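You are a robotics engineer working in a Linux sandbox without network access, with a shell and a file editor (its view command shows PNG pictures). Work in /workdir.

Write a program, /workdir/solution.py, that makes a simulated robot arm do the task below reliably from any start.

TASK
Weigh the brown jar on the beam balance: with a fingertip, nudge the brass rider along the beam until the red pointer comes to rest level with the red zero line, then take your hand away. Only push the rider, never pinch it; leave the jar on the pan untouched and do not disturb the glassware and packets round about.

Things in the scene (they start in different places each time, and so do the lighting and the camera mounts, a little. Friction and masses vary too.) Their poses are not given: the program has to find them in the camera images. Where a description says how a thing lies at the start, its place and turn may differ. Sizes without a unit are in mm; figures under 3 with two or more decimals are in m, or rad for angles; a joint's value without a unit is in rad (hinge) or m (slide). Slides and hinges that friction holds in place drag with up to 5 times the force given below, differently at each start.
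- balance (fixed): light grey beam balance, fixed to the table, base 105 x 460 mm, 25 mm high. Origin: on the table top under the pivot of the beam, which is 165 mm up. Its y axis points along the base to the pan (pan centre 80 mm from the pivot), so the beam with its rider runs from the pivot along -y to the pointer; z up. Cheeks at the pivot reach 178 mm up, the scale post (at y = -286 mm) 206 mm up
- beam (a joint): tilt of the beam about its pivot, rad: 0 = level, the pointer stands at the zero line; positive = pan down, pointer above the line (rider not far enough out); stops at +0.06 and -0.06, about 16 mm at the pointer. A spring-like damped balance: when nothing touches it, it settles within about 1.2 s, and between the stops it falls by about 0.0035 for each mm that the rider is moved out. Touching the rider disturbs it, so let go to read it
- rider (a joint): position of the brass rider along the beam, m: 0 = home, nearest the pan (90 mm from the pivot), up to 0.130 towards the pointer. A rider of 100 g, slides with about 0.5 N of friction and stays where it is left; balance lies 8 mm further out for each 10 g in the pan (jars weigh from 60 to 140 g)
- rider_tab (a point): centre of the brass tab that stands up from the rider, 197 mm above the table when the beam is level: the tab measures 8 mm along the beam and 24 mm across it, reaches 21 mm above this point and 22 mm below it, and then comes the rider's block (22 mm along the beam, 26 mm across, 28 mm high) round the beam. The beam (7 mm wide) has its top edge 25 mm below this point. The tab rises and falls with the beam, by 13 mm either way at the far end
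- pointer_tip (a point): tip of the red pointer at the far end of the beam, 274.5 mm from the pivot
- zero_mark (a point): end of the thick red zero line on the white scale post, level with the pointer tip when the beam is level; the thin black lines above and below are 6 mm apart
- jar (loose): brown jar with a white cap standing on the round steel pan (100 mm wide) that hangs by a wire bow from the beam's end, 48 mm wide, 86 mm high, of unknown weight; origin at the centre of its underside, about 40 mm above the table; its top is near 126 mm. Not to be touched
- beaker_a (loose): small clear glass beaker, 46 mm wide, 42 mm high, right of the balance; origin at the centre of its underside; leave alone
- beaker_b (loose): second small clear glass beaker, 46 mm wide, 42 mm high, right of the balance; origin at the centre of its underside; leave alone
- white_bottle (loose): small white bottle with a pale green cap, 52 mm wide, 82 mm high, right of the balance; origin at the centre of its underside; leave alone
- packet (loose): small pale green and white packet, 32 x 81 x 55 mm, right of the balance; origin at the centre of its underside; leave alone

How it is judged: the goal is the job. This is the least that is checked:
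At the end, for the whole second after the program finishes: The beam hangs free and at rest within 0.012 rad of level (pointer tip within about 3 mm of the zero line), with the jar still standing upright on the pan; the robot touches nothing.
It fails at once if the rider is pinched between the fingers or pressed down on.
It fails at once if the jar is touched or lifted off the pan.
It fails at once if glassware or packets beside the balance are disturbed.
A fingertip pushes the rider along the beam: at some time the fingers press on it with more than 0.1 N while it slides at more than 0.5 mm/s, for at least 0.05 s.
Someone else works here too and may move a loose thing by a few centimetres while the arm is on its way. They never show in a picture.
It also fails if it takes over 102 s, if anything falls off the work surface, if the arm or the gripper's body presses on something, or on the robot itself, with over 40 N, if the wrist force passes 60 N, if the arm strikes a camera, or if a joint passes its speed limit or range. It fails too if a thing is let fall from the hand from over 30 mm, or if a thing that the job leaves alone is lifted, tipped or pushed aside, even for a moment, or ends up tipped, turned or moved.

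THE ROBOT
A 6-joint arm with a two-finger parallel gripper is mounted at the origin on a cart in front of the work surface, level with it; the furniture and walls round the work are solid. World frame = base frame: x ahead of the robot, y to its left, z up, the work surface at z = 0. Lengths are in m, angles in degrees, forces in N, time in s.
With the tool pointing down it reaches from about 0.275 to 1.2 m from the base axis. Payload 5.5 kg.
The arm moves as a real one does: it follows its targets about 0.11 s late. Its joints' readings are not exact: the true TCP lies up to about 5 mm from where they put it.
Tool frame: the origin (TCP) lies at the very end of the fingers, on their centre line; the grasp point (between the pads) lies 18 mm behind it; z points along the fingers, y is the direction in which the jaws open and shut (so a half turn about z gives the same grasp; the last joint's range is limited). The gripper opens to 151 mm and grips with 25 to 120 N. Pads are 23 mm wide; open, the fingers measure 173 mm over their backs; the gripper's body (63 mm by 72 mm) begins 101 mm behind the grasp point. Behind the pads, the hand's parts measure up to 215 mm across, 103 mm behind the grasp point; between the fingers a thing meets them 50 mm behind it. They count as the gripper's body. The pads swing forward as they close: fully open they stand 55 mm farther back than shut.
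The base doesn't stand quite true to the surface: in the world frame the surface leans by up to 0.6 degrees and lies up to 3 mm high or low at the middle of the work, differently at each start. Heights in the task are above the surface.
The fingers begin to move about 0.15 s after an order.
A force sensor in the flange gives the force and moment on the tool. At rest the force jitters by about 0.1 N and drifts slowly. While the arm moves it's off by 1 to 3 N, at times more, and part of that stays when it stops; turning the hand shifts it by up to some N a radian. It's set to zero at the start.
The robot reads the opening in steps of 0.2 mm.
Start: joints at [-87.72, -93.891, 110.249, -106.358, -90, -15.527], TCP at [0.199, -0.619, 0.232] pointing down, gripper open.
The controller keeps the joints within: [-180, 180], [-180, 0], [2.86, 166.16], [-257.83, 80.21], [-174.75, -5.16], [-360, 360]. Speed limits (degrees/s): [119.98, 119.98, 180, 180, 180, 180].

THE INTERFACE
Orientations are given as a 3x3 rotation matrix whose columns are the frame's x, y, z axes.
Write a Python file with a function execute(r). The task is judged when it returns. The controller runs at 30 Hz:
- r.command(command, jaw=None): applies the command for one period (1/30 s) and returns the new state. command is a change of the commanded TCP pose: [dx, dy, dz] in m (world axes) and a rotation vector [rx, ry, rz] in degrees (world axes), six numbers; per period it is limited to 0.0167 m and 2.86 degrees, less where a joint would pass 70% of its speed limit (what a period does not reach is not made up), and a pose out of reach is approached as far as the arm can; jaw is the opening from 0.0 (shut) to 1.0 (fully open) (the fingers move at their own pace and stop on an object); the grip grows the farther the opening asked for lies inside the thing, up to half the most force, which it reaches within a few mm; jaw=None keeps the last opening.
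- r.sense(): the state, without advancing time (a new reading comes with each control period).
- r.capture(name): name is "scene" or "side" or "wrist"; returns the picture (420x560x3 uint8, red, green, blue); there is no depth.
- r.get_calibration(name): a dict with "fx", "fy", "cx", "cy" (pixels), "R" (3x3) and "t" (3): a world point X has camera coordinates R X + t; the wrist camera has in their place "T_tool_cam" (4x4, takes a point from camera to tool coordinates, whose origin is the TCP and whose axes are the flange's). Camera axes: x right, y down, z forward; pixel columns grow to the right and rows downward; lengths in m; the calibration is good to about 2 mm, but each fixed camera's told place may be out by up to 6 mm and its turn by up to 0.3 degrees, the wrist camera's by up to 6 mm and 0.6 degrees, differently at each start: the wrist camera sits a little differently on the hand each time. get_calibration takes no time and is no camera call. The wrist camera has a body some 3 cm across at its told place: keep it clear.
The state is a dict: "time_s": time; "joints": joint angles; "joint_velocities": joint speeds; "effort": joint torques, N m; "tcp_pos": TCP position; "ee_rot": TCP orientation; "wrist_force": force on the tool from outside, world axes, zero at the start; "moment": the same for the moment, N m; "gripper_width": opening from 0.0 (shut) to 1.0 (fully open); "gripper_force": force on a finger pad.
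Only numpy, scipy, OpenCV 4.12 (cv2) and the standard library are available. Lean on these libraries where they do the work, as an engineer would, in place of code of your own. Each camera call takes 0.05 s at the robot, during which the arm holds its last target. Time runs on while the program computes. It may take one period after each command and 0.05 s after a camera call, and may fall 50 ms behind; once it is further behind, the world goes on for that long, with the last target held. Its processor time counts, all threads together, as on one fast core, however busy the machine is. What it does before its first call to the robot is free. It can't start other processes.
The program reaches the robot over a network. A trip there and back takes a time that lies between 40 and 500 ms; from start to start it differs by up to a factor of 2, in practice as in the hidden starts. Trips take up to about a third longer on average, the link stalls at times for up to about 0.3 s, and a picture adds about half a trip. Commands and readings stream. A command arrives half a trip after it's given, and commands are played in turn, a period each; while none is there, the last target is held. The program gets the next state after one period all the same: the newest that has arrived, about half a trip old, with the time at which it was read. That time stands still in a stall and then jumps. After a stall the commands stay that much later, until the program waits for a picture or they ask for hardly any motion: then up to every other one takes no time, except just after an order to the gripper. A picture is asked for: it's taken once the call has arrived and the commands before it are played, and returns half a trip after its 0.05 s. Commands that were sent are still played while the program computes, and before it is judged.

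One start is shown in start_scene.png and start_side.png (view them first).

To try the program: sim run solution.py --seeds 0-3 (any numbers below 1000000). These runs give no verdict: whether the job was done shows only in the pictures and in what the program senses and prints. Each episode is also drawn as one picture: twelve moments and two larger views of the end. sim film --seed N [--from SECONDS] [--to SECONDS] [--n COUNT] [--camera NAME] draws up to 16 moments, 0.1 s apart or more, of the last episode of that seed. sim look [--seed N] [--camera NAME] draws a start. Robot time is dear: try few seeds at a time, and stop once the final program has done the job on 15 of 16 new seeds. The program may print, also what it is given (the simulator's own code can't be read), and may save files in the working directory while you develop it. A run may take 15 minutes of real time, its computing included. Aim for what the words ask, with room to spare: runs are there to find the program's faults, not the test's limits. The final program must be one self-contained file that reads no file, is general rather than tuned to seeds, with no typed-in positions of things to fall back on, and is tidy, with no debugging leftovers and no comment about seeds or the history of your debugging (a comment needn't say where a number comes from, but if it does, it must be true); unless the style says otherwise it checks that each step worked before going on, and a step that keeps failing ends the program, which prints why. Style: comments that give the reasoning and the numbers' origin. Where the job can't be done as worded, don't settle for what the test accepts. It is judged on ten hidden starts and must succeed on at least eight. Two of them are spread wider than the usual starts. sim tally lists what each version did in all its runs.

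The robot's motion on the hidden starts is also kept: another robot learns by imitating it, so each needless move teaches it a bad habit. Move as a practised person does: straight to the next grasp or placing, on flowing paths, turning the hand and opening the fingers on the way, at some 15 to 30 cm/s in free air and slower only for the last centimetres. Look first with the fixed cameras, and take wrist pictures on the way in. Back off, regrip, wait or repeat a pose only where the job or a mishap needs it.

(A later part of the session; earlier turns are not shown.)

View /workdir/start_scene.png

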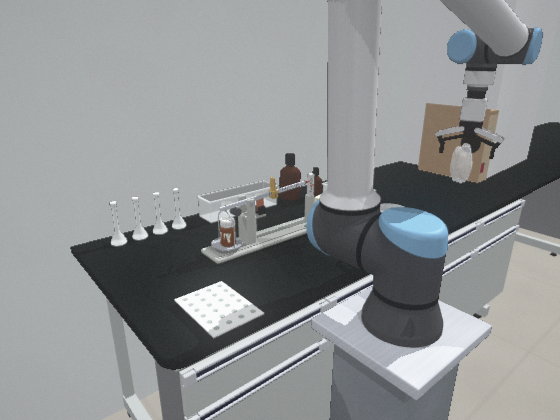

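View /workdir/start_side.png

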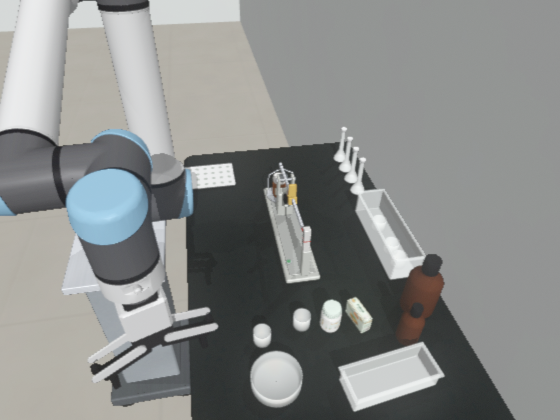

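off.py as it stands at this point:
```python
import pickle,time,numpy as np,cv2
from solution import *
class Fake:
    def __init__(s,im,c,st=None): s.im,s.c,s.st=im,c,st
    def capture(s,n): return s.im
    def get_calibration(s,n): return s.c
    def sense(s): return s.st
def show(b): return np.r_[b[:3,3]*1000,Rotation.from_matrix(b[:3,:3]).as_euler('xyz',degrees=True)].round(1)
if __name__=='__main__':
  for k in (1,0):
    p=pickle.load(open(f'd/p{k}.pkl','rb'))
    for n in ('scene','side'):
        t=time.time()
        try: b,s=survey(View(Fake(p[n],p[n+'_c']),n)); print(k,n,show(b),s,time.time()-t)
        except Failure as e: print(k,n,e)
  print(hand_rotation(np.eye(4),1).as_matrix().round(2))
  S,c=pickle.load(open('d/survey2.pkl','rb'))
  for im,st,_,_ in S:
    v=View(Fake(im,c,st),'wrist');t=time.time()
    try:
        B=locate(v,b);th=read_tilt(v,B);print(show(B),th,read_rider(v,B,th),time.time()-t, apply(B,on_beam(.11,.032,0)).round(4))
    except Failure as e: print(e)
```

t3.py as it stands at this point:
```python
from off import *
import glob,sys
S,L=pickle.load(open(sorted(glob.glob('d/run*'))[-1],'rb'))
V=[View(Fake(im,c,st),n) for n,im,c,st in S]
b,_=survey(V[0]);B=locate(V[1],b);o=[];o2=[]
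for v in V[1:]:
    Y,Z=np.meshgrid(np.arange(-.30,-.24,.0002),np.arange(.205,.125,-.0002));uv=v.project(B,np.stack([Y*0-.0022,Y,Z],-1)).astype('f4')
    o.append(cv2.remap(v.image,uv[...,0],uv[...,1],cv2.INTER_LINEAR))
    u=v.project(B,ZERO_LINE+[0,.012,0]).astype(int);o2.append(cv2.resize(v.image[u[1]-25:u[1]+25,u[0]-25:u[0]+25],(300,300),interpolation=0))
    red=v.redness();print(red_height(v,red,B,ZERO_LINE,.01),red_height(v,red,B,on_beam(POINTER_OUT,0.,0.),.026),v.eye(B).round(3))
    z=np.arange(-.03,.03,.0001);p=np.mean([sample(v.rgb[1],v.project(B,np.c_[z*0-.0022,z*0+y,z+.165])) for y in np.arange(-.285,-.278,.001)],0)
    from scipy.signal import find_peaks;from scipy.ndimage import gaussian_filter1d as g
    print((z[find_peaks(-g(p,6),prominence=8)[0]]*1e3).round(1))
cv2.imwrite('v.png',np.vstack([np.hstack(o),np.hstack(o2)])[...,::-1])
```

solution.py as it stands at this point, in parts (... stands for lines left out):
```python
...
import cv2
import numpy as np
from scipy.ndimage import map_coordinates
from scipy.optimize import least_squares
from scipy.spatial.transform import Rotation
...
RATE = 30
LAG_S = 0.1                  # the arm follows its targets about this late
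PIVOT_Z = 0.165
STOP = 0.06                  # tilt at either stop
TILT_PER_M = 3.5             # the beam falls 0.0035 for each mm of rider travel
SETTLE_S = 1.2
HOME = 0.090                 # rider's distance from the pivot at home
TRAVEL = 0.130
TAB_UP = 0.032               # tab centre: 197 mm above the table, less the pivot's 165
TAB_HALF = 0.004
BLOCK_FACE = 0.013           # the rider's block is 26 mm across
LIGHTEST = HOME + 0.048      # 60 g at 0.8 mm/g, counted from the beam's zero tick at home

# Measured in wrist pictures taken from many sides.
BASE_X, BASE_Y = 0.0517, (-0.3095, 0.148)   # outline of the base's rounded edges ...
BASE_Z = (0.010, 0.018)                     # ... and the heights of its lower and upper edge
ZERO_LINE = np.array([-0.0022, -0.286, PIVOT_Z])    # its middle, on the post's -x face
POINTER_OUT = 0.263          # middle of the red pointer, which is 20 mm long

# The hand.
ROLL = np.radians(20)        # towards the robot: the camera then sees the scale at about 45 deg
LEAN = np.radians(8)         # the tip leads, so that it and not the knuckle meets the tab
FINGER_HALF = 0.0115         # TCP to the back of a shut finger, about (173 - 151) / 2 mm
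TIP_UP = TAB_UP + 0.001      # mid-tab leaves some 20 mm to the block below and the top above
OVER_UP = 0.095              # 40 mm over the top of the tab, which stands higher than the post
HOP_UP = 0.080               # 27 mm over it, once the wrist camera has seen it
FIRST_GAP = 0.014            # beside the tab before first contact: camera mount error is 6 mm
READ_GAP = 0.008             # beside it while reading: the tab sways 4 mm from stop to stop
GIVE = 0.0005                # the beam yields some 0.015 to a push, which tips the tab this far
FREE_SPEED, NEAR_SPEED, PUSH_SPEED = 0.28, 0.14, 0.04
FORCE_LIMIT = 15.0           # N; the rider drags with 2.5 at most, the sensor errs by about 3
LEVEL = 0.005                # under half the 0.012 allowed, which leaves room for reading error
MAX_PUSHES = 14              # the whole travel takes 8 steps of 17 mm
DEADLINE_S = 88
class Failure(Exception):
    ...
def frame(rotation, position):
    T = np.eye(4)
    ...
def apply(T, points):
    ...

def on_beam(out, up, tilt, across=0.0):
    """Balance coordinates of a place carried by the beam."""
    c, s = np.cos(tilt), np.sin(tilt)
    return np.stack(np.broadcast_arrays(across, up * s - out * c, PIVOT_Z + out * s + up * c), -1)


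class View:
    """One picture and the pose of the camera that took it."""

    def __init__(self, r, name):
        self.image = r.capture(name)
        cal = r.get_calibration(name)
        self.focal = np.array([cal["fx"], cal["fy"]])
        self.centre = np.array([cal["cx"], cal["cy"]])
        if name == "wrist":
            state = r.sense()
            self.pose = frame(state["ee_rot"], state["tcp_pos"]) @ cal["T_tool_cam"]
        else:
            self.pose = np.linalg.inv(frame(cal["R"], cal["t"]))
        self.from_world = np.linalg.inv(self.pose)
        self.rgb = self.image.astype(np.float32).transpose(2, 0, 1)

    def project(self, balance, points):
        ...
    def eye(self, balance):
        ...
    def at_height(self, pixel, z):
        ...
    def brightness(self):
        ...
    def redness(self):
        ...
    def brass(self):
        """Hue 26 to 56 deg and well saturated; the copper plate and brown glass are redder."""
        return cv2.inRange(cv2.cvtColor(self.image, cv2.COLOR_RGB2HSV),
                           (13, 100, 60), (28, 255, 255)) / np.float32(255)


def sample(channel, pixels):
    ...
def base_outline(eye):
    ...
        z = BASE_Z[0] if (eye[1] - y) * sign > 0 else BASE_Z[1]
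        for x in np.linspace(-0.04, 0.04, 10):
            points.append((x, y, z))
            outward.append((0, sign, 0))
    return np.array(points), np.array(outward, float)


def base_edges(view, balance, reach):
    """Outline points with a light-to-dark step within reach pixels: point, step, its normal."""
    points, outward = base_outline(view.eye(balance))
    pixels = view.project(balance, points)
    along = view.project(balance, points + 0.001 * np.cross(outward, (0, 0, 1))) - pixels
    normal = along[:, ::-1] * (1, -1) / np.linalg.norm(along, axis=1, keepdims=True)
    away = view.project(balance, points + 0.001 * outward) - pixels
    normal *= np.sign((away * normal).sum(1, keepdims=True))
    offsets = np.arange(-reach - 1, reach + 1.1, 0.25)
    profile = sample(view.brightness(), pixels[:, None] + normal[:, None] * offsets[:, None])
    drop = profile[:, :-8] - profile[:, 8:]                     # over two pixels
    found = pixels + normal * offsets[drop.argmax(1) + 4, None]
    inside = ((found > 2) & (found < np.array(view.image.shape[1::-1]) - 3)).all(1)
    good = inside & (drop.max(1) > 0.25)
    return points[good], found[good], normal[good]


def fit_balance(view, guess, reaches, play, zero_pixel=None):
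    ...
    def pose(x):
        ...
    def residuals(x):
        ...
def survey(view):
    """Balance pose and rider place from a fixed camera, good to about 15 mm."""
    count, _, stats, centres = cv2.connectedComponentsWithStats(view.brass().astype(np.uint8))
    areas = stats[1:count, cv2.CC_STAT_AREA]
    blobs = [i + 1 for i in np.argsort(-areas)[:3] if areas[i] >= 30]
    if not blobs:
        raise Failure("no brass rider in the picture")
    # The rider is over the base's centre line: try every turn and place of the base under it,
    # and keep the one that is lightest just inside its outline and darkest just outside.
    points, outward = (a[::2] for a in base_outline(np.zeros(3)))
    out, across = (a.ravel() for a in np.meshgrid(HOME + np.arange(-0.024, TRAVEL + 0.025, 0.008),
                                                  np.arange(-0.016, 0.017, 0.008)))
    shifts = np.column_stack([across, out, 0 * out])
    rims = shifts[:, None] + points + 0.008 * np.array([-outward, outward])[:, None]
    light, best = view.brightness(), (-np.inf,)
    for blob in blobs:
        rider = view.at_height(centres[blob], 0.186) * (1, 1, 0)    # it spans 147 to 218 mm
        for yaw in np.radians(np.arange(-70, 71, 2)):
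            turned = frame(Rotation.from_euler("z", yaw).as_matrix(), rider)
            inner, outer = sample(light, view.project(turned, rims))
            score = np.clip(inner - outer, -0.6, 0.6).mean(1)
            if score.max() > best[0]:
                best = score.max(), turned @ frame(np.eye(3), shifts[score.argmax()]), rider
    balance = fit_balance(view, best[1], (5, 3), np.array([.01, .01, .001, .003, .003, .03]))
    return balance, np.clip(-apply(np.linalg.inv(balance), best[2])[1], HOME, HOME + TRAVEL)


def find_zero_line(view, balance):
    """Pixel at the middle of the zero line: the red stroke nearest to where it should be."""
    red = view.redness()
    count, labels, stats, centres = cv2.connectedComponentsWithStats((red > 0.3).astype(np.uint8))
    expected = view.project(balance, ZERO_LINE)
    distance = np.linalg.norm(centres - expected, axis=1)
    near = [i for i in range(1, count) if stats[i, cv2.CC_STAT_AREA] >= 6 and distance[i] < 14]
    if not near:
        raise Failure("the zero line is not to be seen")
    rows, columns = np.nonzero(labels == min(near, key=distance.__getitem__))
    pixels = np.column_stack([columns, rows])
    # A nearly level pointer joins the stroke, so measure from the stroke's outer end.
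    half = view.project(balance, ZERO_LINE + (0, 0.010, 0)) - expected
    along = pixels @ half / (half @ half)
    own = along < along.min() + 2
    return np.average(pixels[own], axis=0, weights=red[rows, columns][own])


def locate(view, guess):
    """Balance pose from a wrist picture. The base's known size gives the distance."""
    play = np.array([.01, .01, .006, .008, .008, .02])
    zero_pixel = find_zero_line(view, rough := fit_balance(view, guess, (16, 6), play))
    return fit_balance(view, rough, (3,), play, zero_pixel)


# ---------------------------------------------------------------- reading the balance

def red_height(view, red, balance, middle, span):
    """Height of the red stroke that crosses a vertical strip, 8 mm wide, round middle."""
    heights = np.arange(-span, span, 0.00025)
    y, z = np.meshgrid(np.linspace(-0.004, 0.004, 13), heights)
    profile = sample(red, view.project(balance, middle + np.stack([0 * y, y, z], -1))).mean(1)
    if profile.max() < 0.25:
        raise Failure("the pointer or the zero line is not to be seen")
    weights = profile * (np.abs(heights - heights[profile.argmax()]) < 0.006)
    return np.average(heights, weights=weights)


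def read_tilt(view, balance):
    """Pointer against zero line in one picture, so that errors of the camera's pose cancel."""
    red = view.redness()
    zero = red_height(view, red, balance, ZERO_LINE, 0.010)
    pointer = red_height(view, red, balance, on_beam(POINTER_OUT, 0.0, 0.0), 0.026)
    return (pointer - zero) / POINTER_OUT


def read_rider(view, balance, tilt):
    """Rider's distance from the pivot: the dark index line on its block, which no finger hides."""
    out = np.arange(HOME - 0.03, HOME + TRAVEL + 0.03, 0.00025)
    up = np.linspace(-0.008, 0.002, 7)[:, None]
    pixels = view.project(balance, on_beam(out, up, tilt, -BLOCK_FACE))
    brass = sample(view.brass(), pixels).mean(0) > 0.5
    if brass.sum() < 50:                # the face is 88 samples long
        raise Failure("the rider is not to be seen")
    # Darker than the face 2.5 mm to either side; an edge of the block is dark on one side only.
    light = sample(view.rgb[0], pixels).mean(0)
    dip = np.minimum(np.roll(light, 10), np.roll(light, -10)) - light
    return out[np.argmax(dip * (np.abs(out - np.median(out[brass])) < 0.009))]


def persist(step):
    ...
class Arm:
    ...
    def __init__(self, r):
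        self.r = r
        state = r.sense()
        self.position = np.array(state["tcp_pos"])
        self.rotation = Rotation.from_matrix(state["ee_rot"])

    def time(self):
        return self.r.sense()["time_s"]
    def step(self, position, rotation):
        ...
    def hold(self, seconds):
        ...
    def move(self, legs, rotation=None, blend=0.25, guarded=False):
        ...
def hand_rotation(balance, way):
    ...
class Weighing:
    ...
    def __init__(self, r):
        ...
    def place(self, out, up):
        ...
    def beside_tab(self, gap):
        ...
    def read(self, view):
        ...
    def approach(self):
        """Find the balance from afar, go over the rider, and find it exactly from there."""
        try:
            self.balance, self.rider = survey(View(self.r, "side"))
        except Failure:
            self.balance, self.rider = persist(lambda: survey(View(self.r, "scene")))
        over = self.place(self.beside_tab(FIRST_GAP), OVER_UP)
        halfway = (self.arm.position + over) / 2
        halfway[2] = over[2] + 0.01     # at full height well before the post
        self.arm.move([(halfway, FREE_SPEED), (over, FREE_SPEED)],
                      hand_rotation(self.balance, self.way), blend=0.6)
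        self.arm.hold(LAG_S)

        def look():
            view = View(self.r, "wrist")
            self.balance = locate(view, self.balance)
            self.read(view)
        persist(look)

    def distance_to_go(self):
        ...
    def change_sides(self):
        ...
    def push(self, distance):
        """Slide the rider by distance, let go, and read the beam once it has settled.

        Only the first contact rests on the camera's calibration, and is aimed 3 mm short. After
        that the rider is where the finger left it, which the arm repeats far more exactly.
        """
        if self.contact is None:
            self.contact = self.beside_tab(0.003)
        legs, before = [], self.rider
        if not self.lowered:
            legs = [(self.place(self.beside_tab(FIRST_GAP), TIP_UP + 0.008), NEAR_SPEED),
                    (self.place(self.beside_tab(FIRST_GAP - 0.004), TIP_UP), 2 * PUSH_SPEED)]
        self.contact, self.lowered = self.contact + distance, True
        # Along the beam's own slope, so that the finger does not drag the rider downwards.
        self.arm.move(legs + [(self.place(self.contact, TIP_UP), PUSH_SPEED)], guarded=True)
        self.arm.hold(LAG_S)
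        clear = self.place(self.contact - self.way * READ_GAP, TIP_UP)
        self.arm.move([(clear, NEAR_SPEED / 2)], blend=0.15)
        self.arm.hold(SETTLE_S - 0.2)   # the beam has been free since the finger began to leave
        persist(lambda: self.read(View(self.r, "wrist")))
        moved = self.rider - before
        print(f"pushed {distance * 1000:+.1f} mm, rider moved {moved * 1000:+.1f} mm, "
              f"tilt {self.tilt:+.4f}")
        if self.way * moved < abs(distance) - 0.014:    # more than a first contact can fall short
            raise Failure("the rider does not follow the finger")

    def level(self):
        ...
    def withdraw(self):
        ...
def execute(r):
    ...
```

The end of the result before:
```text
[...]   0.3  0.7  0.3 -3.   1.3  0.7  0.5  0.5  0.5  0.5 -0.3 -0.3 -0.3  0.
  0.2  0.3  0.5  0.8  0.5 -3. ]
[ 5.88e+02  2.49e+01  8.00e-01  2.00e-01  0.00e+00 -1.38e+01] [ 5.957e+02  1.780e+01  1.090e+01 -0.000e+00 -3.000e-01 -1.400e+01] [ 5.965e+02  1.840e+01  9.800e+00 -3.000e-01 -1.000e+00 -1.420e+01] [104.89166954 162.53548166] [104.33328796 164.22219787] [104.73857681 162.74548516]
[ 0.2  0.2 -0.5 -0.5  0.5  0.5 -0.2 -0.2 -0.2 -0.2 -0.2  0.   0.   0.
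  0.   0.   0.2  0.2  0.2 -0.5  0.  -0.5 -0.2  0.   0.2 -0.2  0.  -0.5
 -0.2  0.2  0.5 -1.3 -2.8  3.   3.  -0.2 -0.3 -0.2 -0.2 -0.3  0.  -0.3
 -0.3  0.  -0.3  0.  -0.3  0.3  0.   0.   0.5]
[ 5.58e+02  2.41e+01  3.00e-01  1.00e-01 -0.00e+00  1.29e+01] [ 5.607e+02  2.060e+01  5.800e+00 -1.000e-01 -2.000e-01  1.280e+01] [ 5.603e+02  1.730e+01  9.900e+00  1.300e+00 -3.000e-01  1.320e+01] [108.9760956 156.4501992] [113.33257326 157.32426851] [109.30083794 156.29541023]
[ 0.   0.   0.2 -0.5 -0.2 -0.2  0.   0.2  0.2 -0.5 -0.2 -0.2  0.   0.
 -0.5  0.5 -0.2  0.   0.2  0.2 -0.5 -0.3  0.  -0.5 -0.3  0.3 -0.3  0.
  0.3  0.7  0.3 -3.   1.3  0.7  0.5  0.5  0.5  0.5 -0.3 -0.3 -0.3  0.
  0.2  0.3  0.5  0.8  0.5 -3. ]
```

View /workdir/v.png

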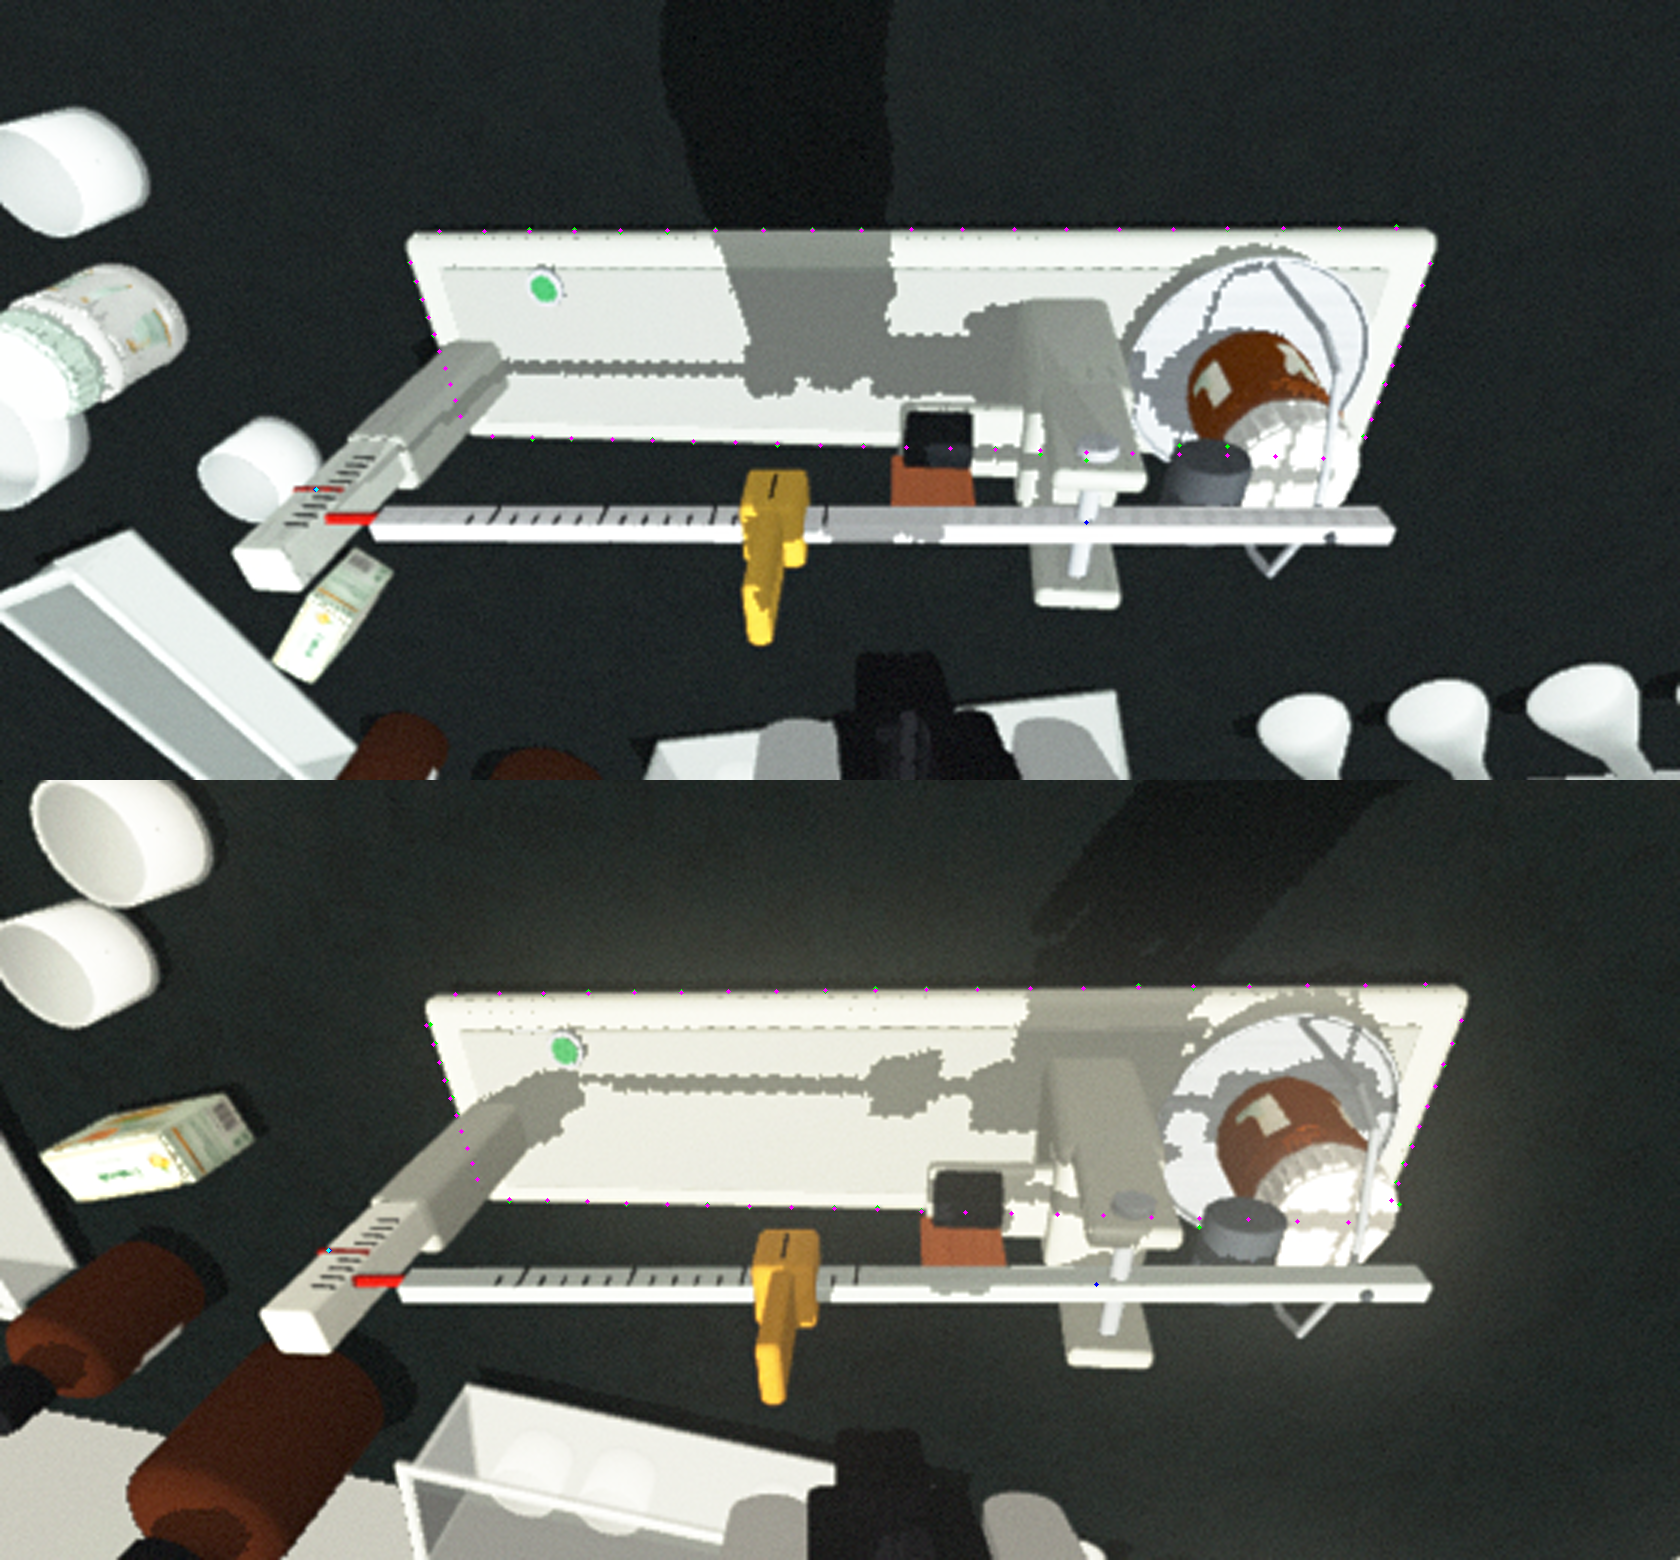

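```bash
cd /workdir; python3 - <<'E'
s=open('solution.py').read()
s=s.replace('''        self.image = r.capture(name)
''','''        self.image = white_balanced(r.capture(name))
''')
s=s.replace('''class View:
''','''def white_balanced(image):
    """Take out the tint of the light: most of what is bright here is white or grey."""
    pixels = image[::4, ::4].reshape(-1, 3).astype(np.float32)
    light = pixels[(pixels.min(1) > 70) & (pixels.max(1) < 245)]
    if not len(light):
        raise Failure("the picture is blank")
    tint = np.median(light / light.mean(1, keepdims=True), axis=0)
    return np.clip(image / tint, 0, 255).astype(np.uint8)


class View:
''')
a=s.index("def find_zero_line");b=s.index("def read_rider")
s=s[:a]+'''def find_zero_line(view, balance):
    """Shift of the zero line, in the scale's plane, from where the balance's pose puts it."""
    y, z = np.meshgrid(np.arange(-52, 41) * 0.0005, np.arange(-32, 33) * 0.0005)
    shifts = np.stack([0 * y, y, z], -1)
    red = sample(view.rgb[0] - view.rgb[1], view.project(balance, ZERO_LINE + shifts))
    # Redder than both 4 mm above and 4 mm below, which a brown bottle behind the post is not.
    ridge = np.maximum(red[8:-8] - np.maximum(red[:-16], red[16:]), 0)
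    shifts = shifts[8:-8]
    # A stroke 20 mm long with nothing for 6 mm beyond its outer end, unlike the pointer.
    stroke = np.float32([[-1] * 12 + [1] * 41])
    score = cv2.matchTemplate(np.minimum(ridge, 30).astype(np.float32), stroke, cv2.TM_CCORR)
    row, column = np.unravel_index(score.argmax(), score.shape)
    if score.max() < 41 * 12:
        raise Failure("the zero line is not to be seen")
    # Its height from the inner part only: at the outer end the line runs round the post's corner.
    part = np.s_[max(row - 6, 0):row + 7, column + 24:column + 49]
    height = np.average(shifts[part][..., 2], weights=ridge[part])
    return np.array([0, shifts[row, column + 32, 1], height])


def locate(view, guess):
    """Balance pose from a wrist picture. The base's known size gives the distance."""
    play = np.array([.01, .01, .006, .008, .008, .02])
    rough = fit_balance(view, guess, (16, 6), play)
    zero_pixel = view.project(rough, ZERO_LINE + find_zero_line(view, rough))
    return fit_balance(view, rough, (3,), play, zero_pixel)


# ---------------------------------------------------------------- reading the balance

def read_tilt(view, balance):
    """Pointer against zero line in one picture, so that errors of the camera's pose cancel."""
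    level = on_beam(POINTER_OUT, 0.0, 0.0) + find_zero_line(view, balance)
    heights = np.arange(-0.024, 0.024, 0.00025)
    y, z = np.meshgrid(np.linspace(-0.004, 0.004, 13), heights)
    strip = view.project(balance, level + np.stack([0 * y, y, z], -1))
    profile = sample(view.redness(), strip).mean(1)
    if profile.max() < 0.25:
        raise Failure("the pointer is not to be seen")
    weights = profile * (np.abs(heights - heights[profile.argmax()]) < 0.008)
    return np.average(heights, weights=weights) / POINTER_OUT


'''+s[b:]
s=s.replace("POINTER_OUT = 0.263          # middle of the red pointer, which is 20 mm long","POINTER_OUT = 0.266          # where the red pointer, which is 20 mm long, is read")
open('solution.py','w').write(s)
E
cat > t5.py <<'E'
from off import *
import glob,sys
fs=sorted(glob.glob('d/run*'))[int(sys.argv[1]):]
for f in fs:
  S,L=pickle.load(open(f,'rb'))
  V=[View(Fake(im,c,st),n) for n,im,c,st in S]
  b,_=survey(V[0]);B=locate(V[1],b);print(show(B))
  for v in (V[1:] if len(V)<15 else V[1::4]):
    t=read_tilt(v,B);print('  %.4f %.1f'%(t,(read_rider(v,B,np.clip(t,-.06,.06))-HOME)*1e3),(find_zero_line(v,B)*1e3).round(1))
E
python3 t5.py 0; python3 off.py | tail -7; sed -i '/red=v.redness/,+2d' t3.py; python3 t3.py
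```

View /workdir/v.png

```text
[ 5.609e+02  2.090e+01  5.500e+00 -2.000e-01 -5.000e-01  1.270e+01]
  0.0630 23.5 [ 0.   0.  -0.2]
  0.0616 55.0 [ 0.   0.  -1.2]
  0.0621 55.0 [ 0.   0.  -1.2]
  0.0417 72.3 [ 0.   0.  -1.5]
  0.0361 72.0 [ 0.   0.  -1.4]
  0.0182 78.8 [ 0.   2.  -1.7]
  0.0062 81.0 [ 0.   0.  -1.6]
  0.0046 81.3 [ 0.  -0.5  0.7]
[ 5.966e+02  1.860e+01  9.500e+00 -4.000e-01 -1.100e+00 -1.420e+01]
  0.0617 18.0 [ 0.   0.  -0.5]
  0.0360 41.3 [ 0.  -0.5 -1.9]
  0.0346 41.3 [ 0.  -0.5 -1.9]
  0.0081 50.5 [ 0.  -0.5 -2.2]
  0.0055 50.5 [ 0.  -0.5 -2.2]
  -0.0001 49.8 [ 0.   1.5 -2.2]
  -0.0002 52.0 [ 0.  -1.  -2.2]
  -0.0004 52.3 [ 0.  -1.   0.8]
[ 5.609e+02  2.090e+01  5.500e+00 -2.000e-01 -5.000e-01  1.270e+01]
  0.0630 23.5 [ 0.   0.  -0.2]
  -0.0623 126.0 [ 0.   0.  -2.3]
  -0.0615 112.0 [ 0.   0.  -4.5]
  -0.0331 94.5 [ 0.   0.  -4.3]
  0.0015 84.3 [ 0.   0.  -4.1]
  0.0023 85.3 [ 0.  -1.  -4.2]
[ 5.964e+02  1.870e+01  9.900e+00 -2.000e-01 -1.200e+00 -1.420e+01] 0.0614619063205998 0.10725000000000004 0.037195682525634766 [ 0.5656 -0.0861  0.2073]
[ 5.96e+02  1.95e+01  9.30e+00 -3.00e-01 -1.10e+00 -1.42e+01] 0.06133335312109399 0.10775000000000004 0.03213763236999512 [ 0.5656 -0.0851  0.2069]
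[ 5.953e+02  2.020e+01  9.700e+00 -2.000e-01 -1.300e+00 -1.420e+01] 0.06128572956666756 0.10725000000000004 0.034839630126953125 [ 0.5643 -0.0847  0.207 ]
[ 5.955e+02  1.930e+01  9.600e+00 -2.000e-01 -1.300e+00 -1.430e+01] 0.0614855423070169 0.10775000000000004 0.030643224716186523 [ 0.5642 -0.0855  0.207 ]
[ 5.939e+02  1.830e+01  8.900e+00 -3.000e-01 -1.200e+00 -1.420e+01] 0.06079793888149023 0.10975000000000004 0.032622337341308594 [ 0.5631 -0.0865  0.2064]
[ 5.928e+02  1.880e+01  7.800e+00 -2.000e-01 -1.200e+00 -1.430e+01] 0.0603958717716603 0.11025000000000004 0.02896571159362793 [ 0.5618 -0.0861  0.2052]
the balance's base does not match the picture
Traceback (most recent call last):
  File "/workdir/t3.py", line 10, in <module>
    print((z[find_peaks(-g(p,6),prominence=8)[0]]*1e3).round(1))
           ^
NameError: name 'z' is not defined. Did you mean: 'Z'?
```

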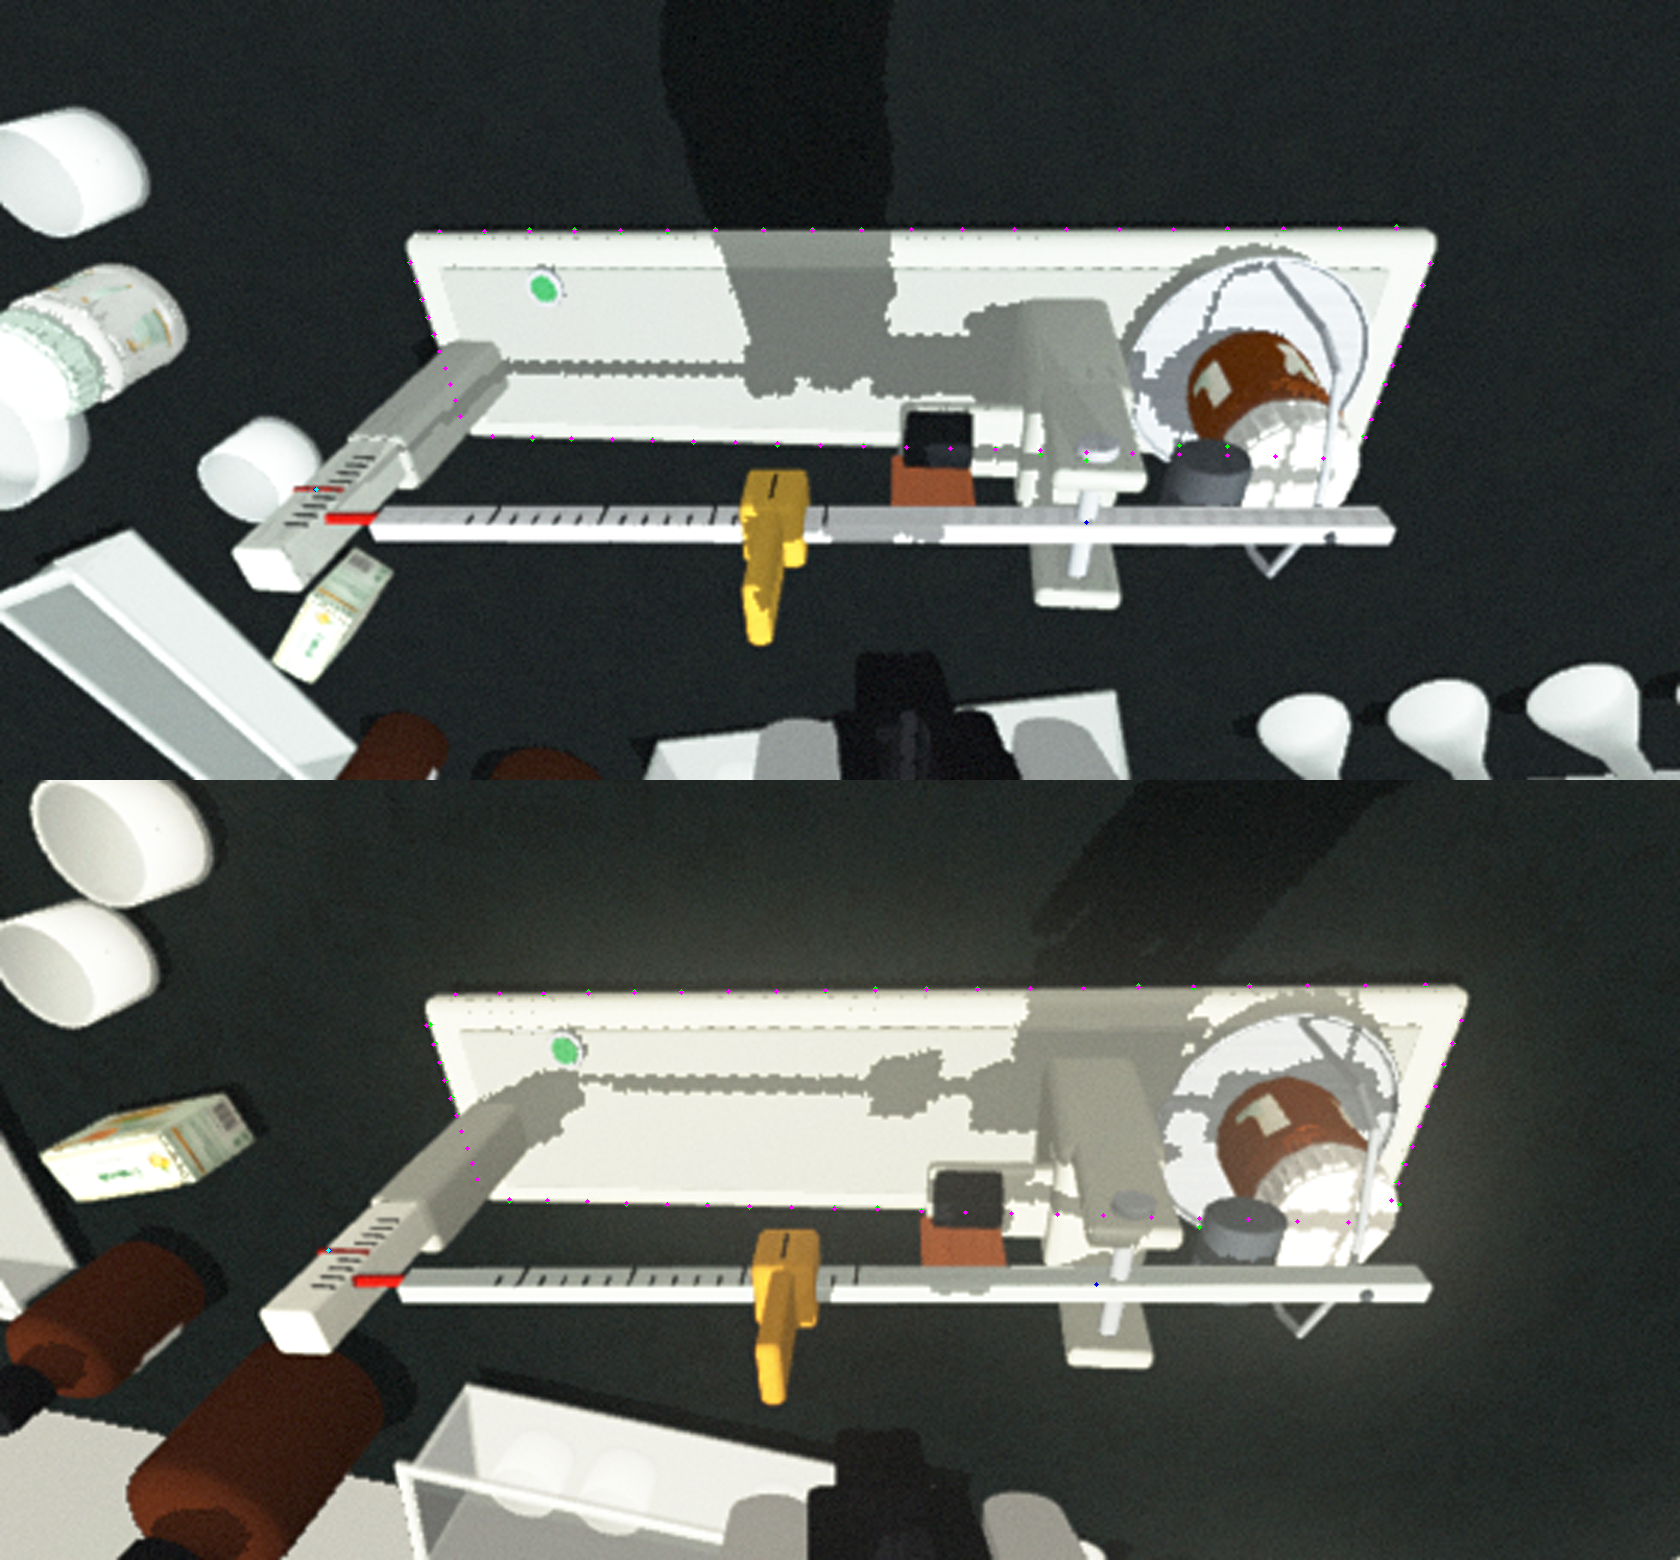

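```bash
cd /workdir; cat solution.py tail.py > dev.py; sim run dev.py --seeds 7-11 | grep -v drawn
```

```text
seed 7: ran (15.64 s, 0.12 s of it while the program computed)
  peaks (forces smoothed over 0.04 s; joint_speed as a share of its limit): {'wrist_N': 3.69, 'joint_speed': 0.56}
  printed:
      t=4.22 rider -0.2 raw tilt 0.0605 pose [523. 217.  10.] [ 0.4 -1.6 -7.8]
      t=7.92 rider 44.8 raw tilt 0.0614 pose [523. 217.  10.] [ 0.4 -1.6 -7.8]
    pushed +48.2 mm, rider moved +45.0 mm, tilt +0.0600
      t=10.43 rider 62.5 raw tilt 0.0241 pose [523. 217.  10.] [ 0.4 -1.6 -7.8]
    pushed +17.6 mm, rider moved +17.8 mm, tilt +0.0241
      t=12.68 rider 69.0 raw tilt 0.0013 pose [523. 217.  10.] [ 0.4 -1.6 -7.8]
    pushed +7.4 mm, rider moved +6.5 mm, tilt +0.0013
    level: the jar weighs about 86 g
      FINAL tilt -0.0026 joints max [ 10. -94. 137. -95. -78. 197.]
seed 8: ran (15.43 s, 0.06 s of it while the program computed)
  peaks (forces smoothed over 0.04 s; joint_speed as a share of its limit): {'wrist_N': 3.78, 'joint_speed': 0.43}
  printed:
      t=4.42 rider 12.0 raw tilt 0.0618 pose [610. 224.   7.] [ 0.3 -1.   7.9]
      t=7.75 rider 44.3 raw tilt 0.0619 pose [610. 224.   7.] [ 0.3 -1.   7.9]
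    pushed +36.0 mm, rider moved +32.3 mm, tilt +0.0600
      t=10.23 rider 62.0 raw tilt 0.0177 pose [610. 224.   7.] [ 0.3 -1.   7.9]
    pushed +17.6 mm, rider moved +17.8 mm, tilt +0.0177
      t=12.47 rider 66.8 raw tilt 0.0030 pose [610. 224.   7.] [ 0.3 -1.   7.9]
    pushed +5.6 mm, rider moved +4.8 mm, tilt +0.0030
    level: the jar weighs about 83 g
      FINAL tilt -0.0010 joints max [  2. -94. 130. -97. -78. 174.]
seed 9: ran (12.26 s, 0.05 s of it while the program computed)
  peaks (forces smoothed over 0.04 s; joint_speed as a share of its limit): {'wrist_N': 1.77, 'joint_speed': 0.51}
  printed:
      t=3.62 rider 25.3 raw tilt 0.0623 pose [523.  38.   3.] [-0.3 -0.1  7.6]
      t=6.75 rider 40.5 raw tilt 0.0522 pose [523.  38.   3.] [-0.3 -0.1  7.6]
    pushed +22.7 mm, rider moved +15.3 mm, tilt +0.0522
      t=9.21 rider 55.5 raw tilt 0.0008 pose [523.  38.   3.] [-0.3 -0.1  7.6]
    pushed +15.4 mm, rider moved +15.0 mm, tilt +0.0008
    level: the jar weighs about 69 g
      FINAL tilt -0.0000 joints max [-26. -94. 138. -98. -76. 148.]
seed 10: ran (14.97 s, 0.07 s of it while the program computed)
  peaks (forces smoothed over 0.04 s; joint_speed as a share of its limit): {'wrist_N': 3.53, 'joint_speed': 0.48}
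  printed:
      t=4.08 rider 19.0 raw tilt 0.0593 pose [639. 132.   5.] [ -0.1  -0.6 -10.2]
      t=7.31 rider 47.5 raw tilt 0.0616 pose [639. 132.   5.] [ -0.1  -0.6 -10.2]
    pushed +29.0 mm, rider moved +28.5 mm, tilt +0.0600
      t=9.78 rider 65.5 raw tilt 0.0199 pose [639. 132.   5.] [ -0.1  -0.6 -10.2]
    pushed +17.6 mm, rider moved +18.0 mm, tilt +0.0199
      t=12.03 rider 71.0 raw tilt 0.0012 pose [639. 132.   5.] [ -0.1  -0.6 -10.2]
    pushed +6.2 mm, rider moved +5.5 mm, tilt +0.0012
    level: the jar weighs about 89 g
      FINAL tilt -0.0007 joints max [  -0.  -94.  130. -100.  -79.  189.]
seed 11: ran (18.17 s)
  peaks (forces smoothed over 0.04 s; joint_speed as a share of its limit): {'wrist_N': 1.78, 'joint_speed': 0.57}
  printed:
      t=4.22 rider 3.5 raw tilt 0.0612 pose [542. 188.   1.] [ -0.1  -1.7 -13.6]
      t=7.89 rider 40.5 raw tilt 0.0623 pose [542. 188.   1.] [ -0.1  -1.7 -13.6]
    pushed +44.5 mm, rider moved +37.0 mm, tilt +0.0600
      t=10.37 rider 58.3 raw tilt 0.0615 pose [542. 188.   1.] [ -0.1  -1.7 -13.6]
    pushed +17.6 mm, rider moved +17.8 mm, tilt +0.0600
      t=12.85 rider 75.8 raw tilt 0.0315 pose [542. 188.   1.] [ -0.1  -1.7 -13.6]
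    pushed +17.6 mm, rider moved +17.5 mm, tilt +0.0315
      t=15.11 rider 84.5 raw tilt 0.0025 pose [542. 188.   1.] [ -0.1  -1.7 -13.6]
    pushed +9.5 mm, rider moved +8.8 mm, tilt +0.0025
    level: the jar weighs about 106 g
      FINAL tilt 0.0043 joints max [  6. -94. 138. -97. -79. 199.]
5 run
```

```bash
cd /workdir; python3 - <<'E'
s=open('solution.py').read()
s=s.replace('''        self.r = r
        state = r.sense()
''','''        self.r = r
        self.sync()

    def sync(self):
        """At rest the arm is at its target; what a speed limit cut off a move is not made up."""
        state = self.r.sense()
''')
s=s.replace("        persist(look)\n","        persist(look)\n        self.arm.sync()\n")
open('solution.py','w').write(s)
E
cat > t6.py <<'E'
from off import *
import solution,glob
ls=solution.least_squares;last={}
def spy(*a,**k):
    f=ls(*a,**k);last['f']=f;return f
solution.least_squares=spy
rng=np.random.default_rng(0);o=[]
for f in sorted(glob.glob('d/run*'))[1:]:
  S,L=pickle.load(open(f,'rb'));S=S[:2]+S[-2:]
  res=[];cnt=None
  for k,g in enumerate([1,.45,.6,1.4,1.7,(1.1,.95,.75),(.8,.95,1.15),(.7,.6,.45),1,1,1,1,1,1]):
    V=[View(Fake(np.clip(im*np.array(g)+rng.normal(0,3*(k>0),im.shape),0,255).astype('u1'),c,st),n) for n,im,c,st in S]
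    try:
        b,s=survey(V[0]);c1=(abs(last['f'].fun[:-6])<1.2).sum()
        if k>7: b=b@frame(Rotation.from_euler('z',rng.uniform(-2,2),degrees=True).as_matrix(),rng.uniform(-1,1,3)*[.015,.02,.004])
        B=locate(V[1],b);c2=(abs(last['f'].fun[:-18])<1.2).sum();t=read_tilt(V[2],B)
        res.append(np.r_[apply(B,on_beam(.14,.032,0))*1e3,t*1e3,read_rider(V[1],B,.06)*1e3,read_rider(V[2],B,t)*1e3])
        if k==0: print('counts',c1,c2,'coarse err',(apply(b,on_beam(s,.032,0))-apply(B,on_beam(res[0][4]/1e3,.032,0))).round(3))
    except Failure as e: print('  fail',k,g,e)
  res=np.array(res);print('  max dev',abs(res-res[0]).max(0).round(1))
  u=V[2].project(B,ZERO_LINE+[0,.012,0]).astype(int);im=S[2][1]
  o.append(np.vstack([cv2.resize(im[u[1]-25:u[1]+25,u[0]-25:u[0]+25],(250,250),interpolation=0),cv2.resize(im[160:260,240:340],(250,250))]))
cv2.imwrite('v.png',np.hstack(o)[...,::-1])
E
python3 t6.py
```

View /workdir/v.png

```text
counts 51 48 coarse err [-0.002  0.013 -0.01 ]
  max dev [0.5 3.8 0.8 2.  3.  3. ]
counts 46 46 coarse err [-0.002  0.008 -0.006]
  max dev [1.7 1.9 1.4 1.1 1.8 2.5]
counts 49 46 coarse err [-0.004  0.011 -0.004]
  max dev [1.5 1.9 1.3 1.6 1.8 1.5]
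counts 50 48 coarse err [-0.003  0.033 -0.005]
  fail 4 1.7 no brass rider in the picture
  fail 8 1 the zero line is not to be seen
  fail 10 1 the balance's base does not match the picture
  max dev [0.5 2.6 0.4 1.3 2.2 2. ]
counts 54 47 coarse err [-0.004  0.009 -0.009]
  fail 1 0.45 the rider is not to be seen
  fail 11 1 the zero line is not to be seen
  fail 13 1 the balance's base does not match the picture
  max dev [1.1 3.8 1.1 0.8 3.  3. ]
counts 48 46 coarse err [-0.001 -0.    -0.006]
  max dev [4.  5.6 9.4 0.8 5.  5.8]
counts 53 48 coarse err [-0.004  0.001 -0.001]
  max dev [0.5 1.8 0.7 0.8 1.8 1.8]
```

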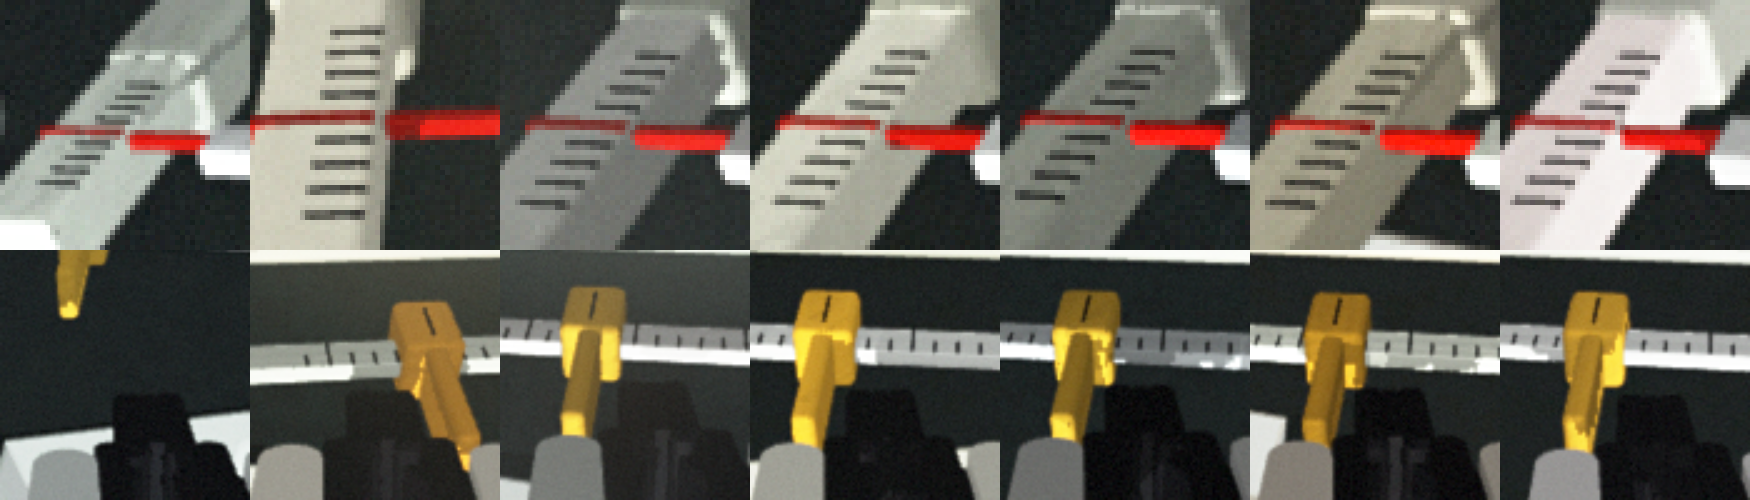

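```bash
cd /workdir; python3 - <<'E'
s=open('solution.py').read()
a=s.index("    # The rider is over the base's centre line");b=s.index("def find_zero_line")
s=s[:a]+'''    # The rider, which spans 147 to 218 mm in height, is somewhere over the base's centre line.
    matches = []
    for blob in blobs:
        rider = view.at_height(centres[blob], 0.186) * (1, 1, 0)
        matches.append((*search_base(view, frame(np.eye(3), rider), np.arange(-70, 71, 2),
                                     (-0.016, 0.016), (HOME - 0.03, HOME + TRAVEL + 0.03), 0.008),
                        rider))
    _, guess, rider = max(matches, key=lambda match: match[0])
    balance = fit_balance(view, guess, (5, 3), np.array([.01, .01, .001, .003, .003, .03]))
    return balance, np.clip(-apply(np.linalg.inv(balance), rider)[1], HOME, HOME + TRAVEL)


'''+s[b:]
s=s.replace('''def base_edges(''','''def search_base(view, origin, yaws_deg, across, along, step):
    """Score and pose of the outline that is lightest just inside and darkest just outside,
    among turns about origin followed by shifts on a grid over the ranges across and along."""
    points, outward = (a[::2] for a in base_outline(np.zeros(3)))
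    x, y = np.meshgrid(*(np.arange(low, high + step / 2, step) for low, high in (across, along)))
    shifts = np.column_stack([x.ravel(), y.ravel(), np.zeros(x.size)])
    rims = shifts[:, None] + points + step * np.array([-outward, outward])[:, None]
    light, best = view.brightness(), (-np.inf, None)
    for yaw in yaws_deg:
        turned = origin @ frame(Rotation.from_euler("z", yaw, degrees=True).as_matrix(), (0, 0, 0))
        inner, outer = sample(light, view.project(turned, rims))
        score = np.clip(inner - outer, -0.8, 0.8).mean(1)
        if score.max() > best[0]:
            best = score.max(), turned @ frame(np.eye(3), shifts[score.argmax()])
    return best


def base_edges(''')
s=s.replace("    rough = fit_balance(view, guess, (16, 6), play)\n","    _, guess = search_base(view, guess, np.arange(-4, 5), (-0.04, 0.04), (-0.04, 0.04), 0.008)\n    rough = fit_balance(view, guess, (8, 4), play)\n")
s=s.replace("(13, 100, 60), (28, 255, 255)","(15, 100, 40), (32, 255, 255)").replace("Hue 26 to 56","Hue 30 to 64")
s=s.replace('''            legs = [(self.place(self.beside_tab(FIRST_GAP), TIP_UP + 0.008), NEAR_SPEED),
''','''            legs = [(self.place(self.beside_tab(FIRST_GAP), HOP_UP - 0.008), NEAR_SPEED),
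                    (self.place(self.beside_tab(FIRST_GAP), TIP_UP + 0.008), NEAR_SPEED),
''').replace("        if not self.lowered:\n","        if not self.lowered:            # get clear of the tab's top before going below it\n")
open('solution.py','w').write(s)
E
sed -i 's/\[.015,.02,.004\]/[.025,.025,.005]/' t6.py; python3 t6.py; python3 off.py | head -4
python3 - <<'E'
import cv2,numpy as np
from solution import white_balanced
for k in range(4,28):
    im=white_balanced(cv2.imread(f'pics/look_{k}.png')[...,::-1]);h=cv2.cvtColor(im,cv2.COLOR_RGB2HSV)
    N,l,st,ce=cv2.connectedComponentsWithStats(cv2.inRange(h,(15,100,40),(32,255,255)))
    o=np.argsort(-st[1:,4])[:3]+1
    print(k,st[o,4],st[o[0],2:4],np.percentile(h[l==o[0]],[10,50],axis=0).tolist())
E
```

```text
counts 52 47 coarse err [-0.003  0.013 -0.01 ]
  max dev [0.4 3.3 0.7 2.1 2.5 2.5]
counts 47 46 coarse err [-0.002  0.008 -0.006]
  max dev [1.8 2.2 1.4 1.1 2.  2.8]
counts 49 46 coarse err [-0.004  0.011 -0.004]
  max dev [1.5 2.1 1.1 1.5 1.8 1.8]
counts 50 48 coarse err [-0.003  0.033 -0.005]
  fail 4 1.7 no brass rider in the picture
  max dev [0.7 1.7 0.6 1.  1.8 1.8]
counts 54 47 coarse err [-0.004  0.009 -0.009]
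  max dev [1.4 3.5 1.3 1.  2.8 2.5]
counts 48 47 coarse err [-0.001  0.001 -0.006]
  max dev [2.2 2.7 1.2 1.1 2.3 2.2]
counts 53 48 coarse err [-0.004  0.001 -0.001]
  max dev [0.5 1.6 0.8 0.8 1.5 1.5]
1 scene [ 5.502e+02  3.900e+01  3.000e-01 -0.000e+00 -0.000e+00  1.300e+01] 0.11541885117517144 0.06988692283630371
1 side [ 5.577e+02  2.510e+01  3.000e-01  1.000e-01 -0.000e+00  1.290e+01] 0.10960543005052768 0.07155847549438477
0 scene [ 5.833e+02  2.120e+01  2.000e-01  0.000e+00 -0.000e+00 -1.410e+01] 0.10452783588962922 0.06786179542541504
0 side [ 5.879e+02  2.470e+01  1.000e+00  1.000e-01  0.000e+00 -1.380e+01] 0.09779769263713128 0.0594334602355957
4 [129  27] [ 9 20] [[20.0, 112.0, 145.0], [20.0, 134.0, 150.0]]
5 [102] [ 8 22] [[18.0, 105.1, 149.1], [18.5, 115.0, 164.0]]
6 [166  18] [11 23] [[18.0, 121.0, 120.0], [19.0, 135.5, 166.0]]
7 [122] [ 9 21] [[16.0, 121.0, 148.1], [17.0, 131.0, 164.0]]
8 [117  20] [ 8 20] [[18.0, 110.0, 136.2], [20.0, 138.0, 159.0]]
9 [123] [ 9 23] [[18.0, 115.2, 163.0], [18.0, 134.0, 200.0]]
10 [149  27] [11 22] [[19.0, 114.0, 116.0], [20.0, 136.0, 133.0]]
11 [118] [ 9 22] [[17.0, 122.0, 109.7], [18.0, 130.0, 128.0]]
12 [129  19] [ 9 21] [[19.0, 115.0, 140.0], [20.0, 133.0, 148.0]]
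13 [109] [ 8 22] [[17.0, 109.0, 118.8], [18.0, 121.0, 149.0]]
14 [134  28   2] [ 9 22] [[20.0, 113.6, 134.3], [21.0, 139.5, 154.0]]
15 [143] [10 24] [[17.0, 127.0, 97.0], [19.0, 133.0, 124.0]]
16 [139  28   1] [11 21] [[20.0, 112.8, 130.8], [20.0, 136.0, 162.0]]
17 [90] [ 8 19] [[18.0, 111.0, 156.0], [19.0, 117.5, 174.0]]
18 [86 20  3] [ 7 19] [[19.0, 105.5, 139.5], [20.0, 121.0, 149.5]]
19 [131] [10 25] [[18.0, 107.0, 118.0], [19.0, 120.0, 131.0]]
20 [106  11] [ 9 20] [[19.0, 108.5, 137.0], [20.0, 118.0, 154.0]]
21 [113] [ 9 22] [[17.0, 108.0, 135.0], [18.0, 114.0, 145.0]]
22 [131  24] [11 21] [[19.0, 112.0, 133.0], [20.0, 122.0, 145.0]]
23 [140   1] [ 9 23] [[17.0, 126.9, 101.9], [19.0, 132.0, 137.0]]
24 [104  26   1] [ 8 19] [[19.0, 107.6, 183.0], [20.0, 117.0, 188.0]]
25 [91] [ 7 21] [[17.0, 103.0, 171.0], [17.0, 112.0, 197.0]]
26 [98 25] [ 7 20] [[19.0, 106.0, 159.0], [20.0, 116.0, 166.0]]
27 [130] [ 9 25] [[18.0, 115.0, 124.5], [19.0, 136.0, 154.0]]
```

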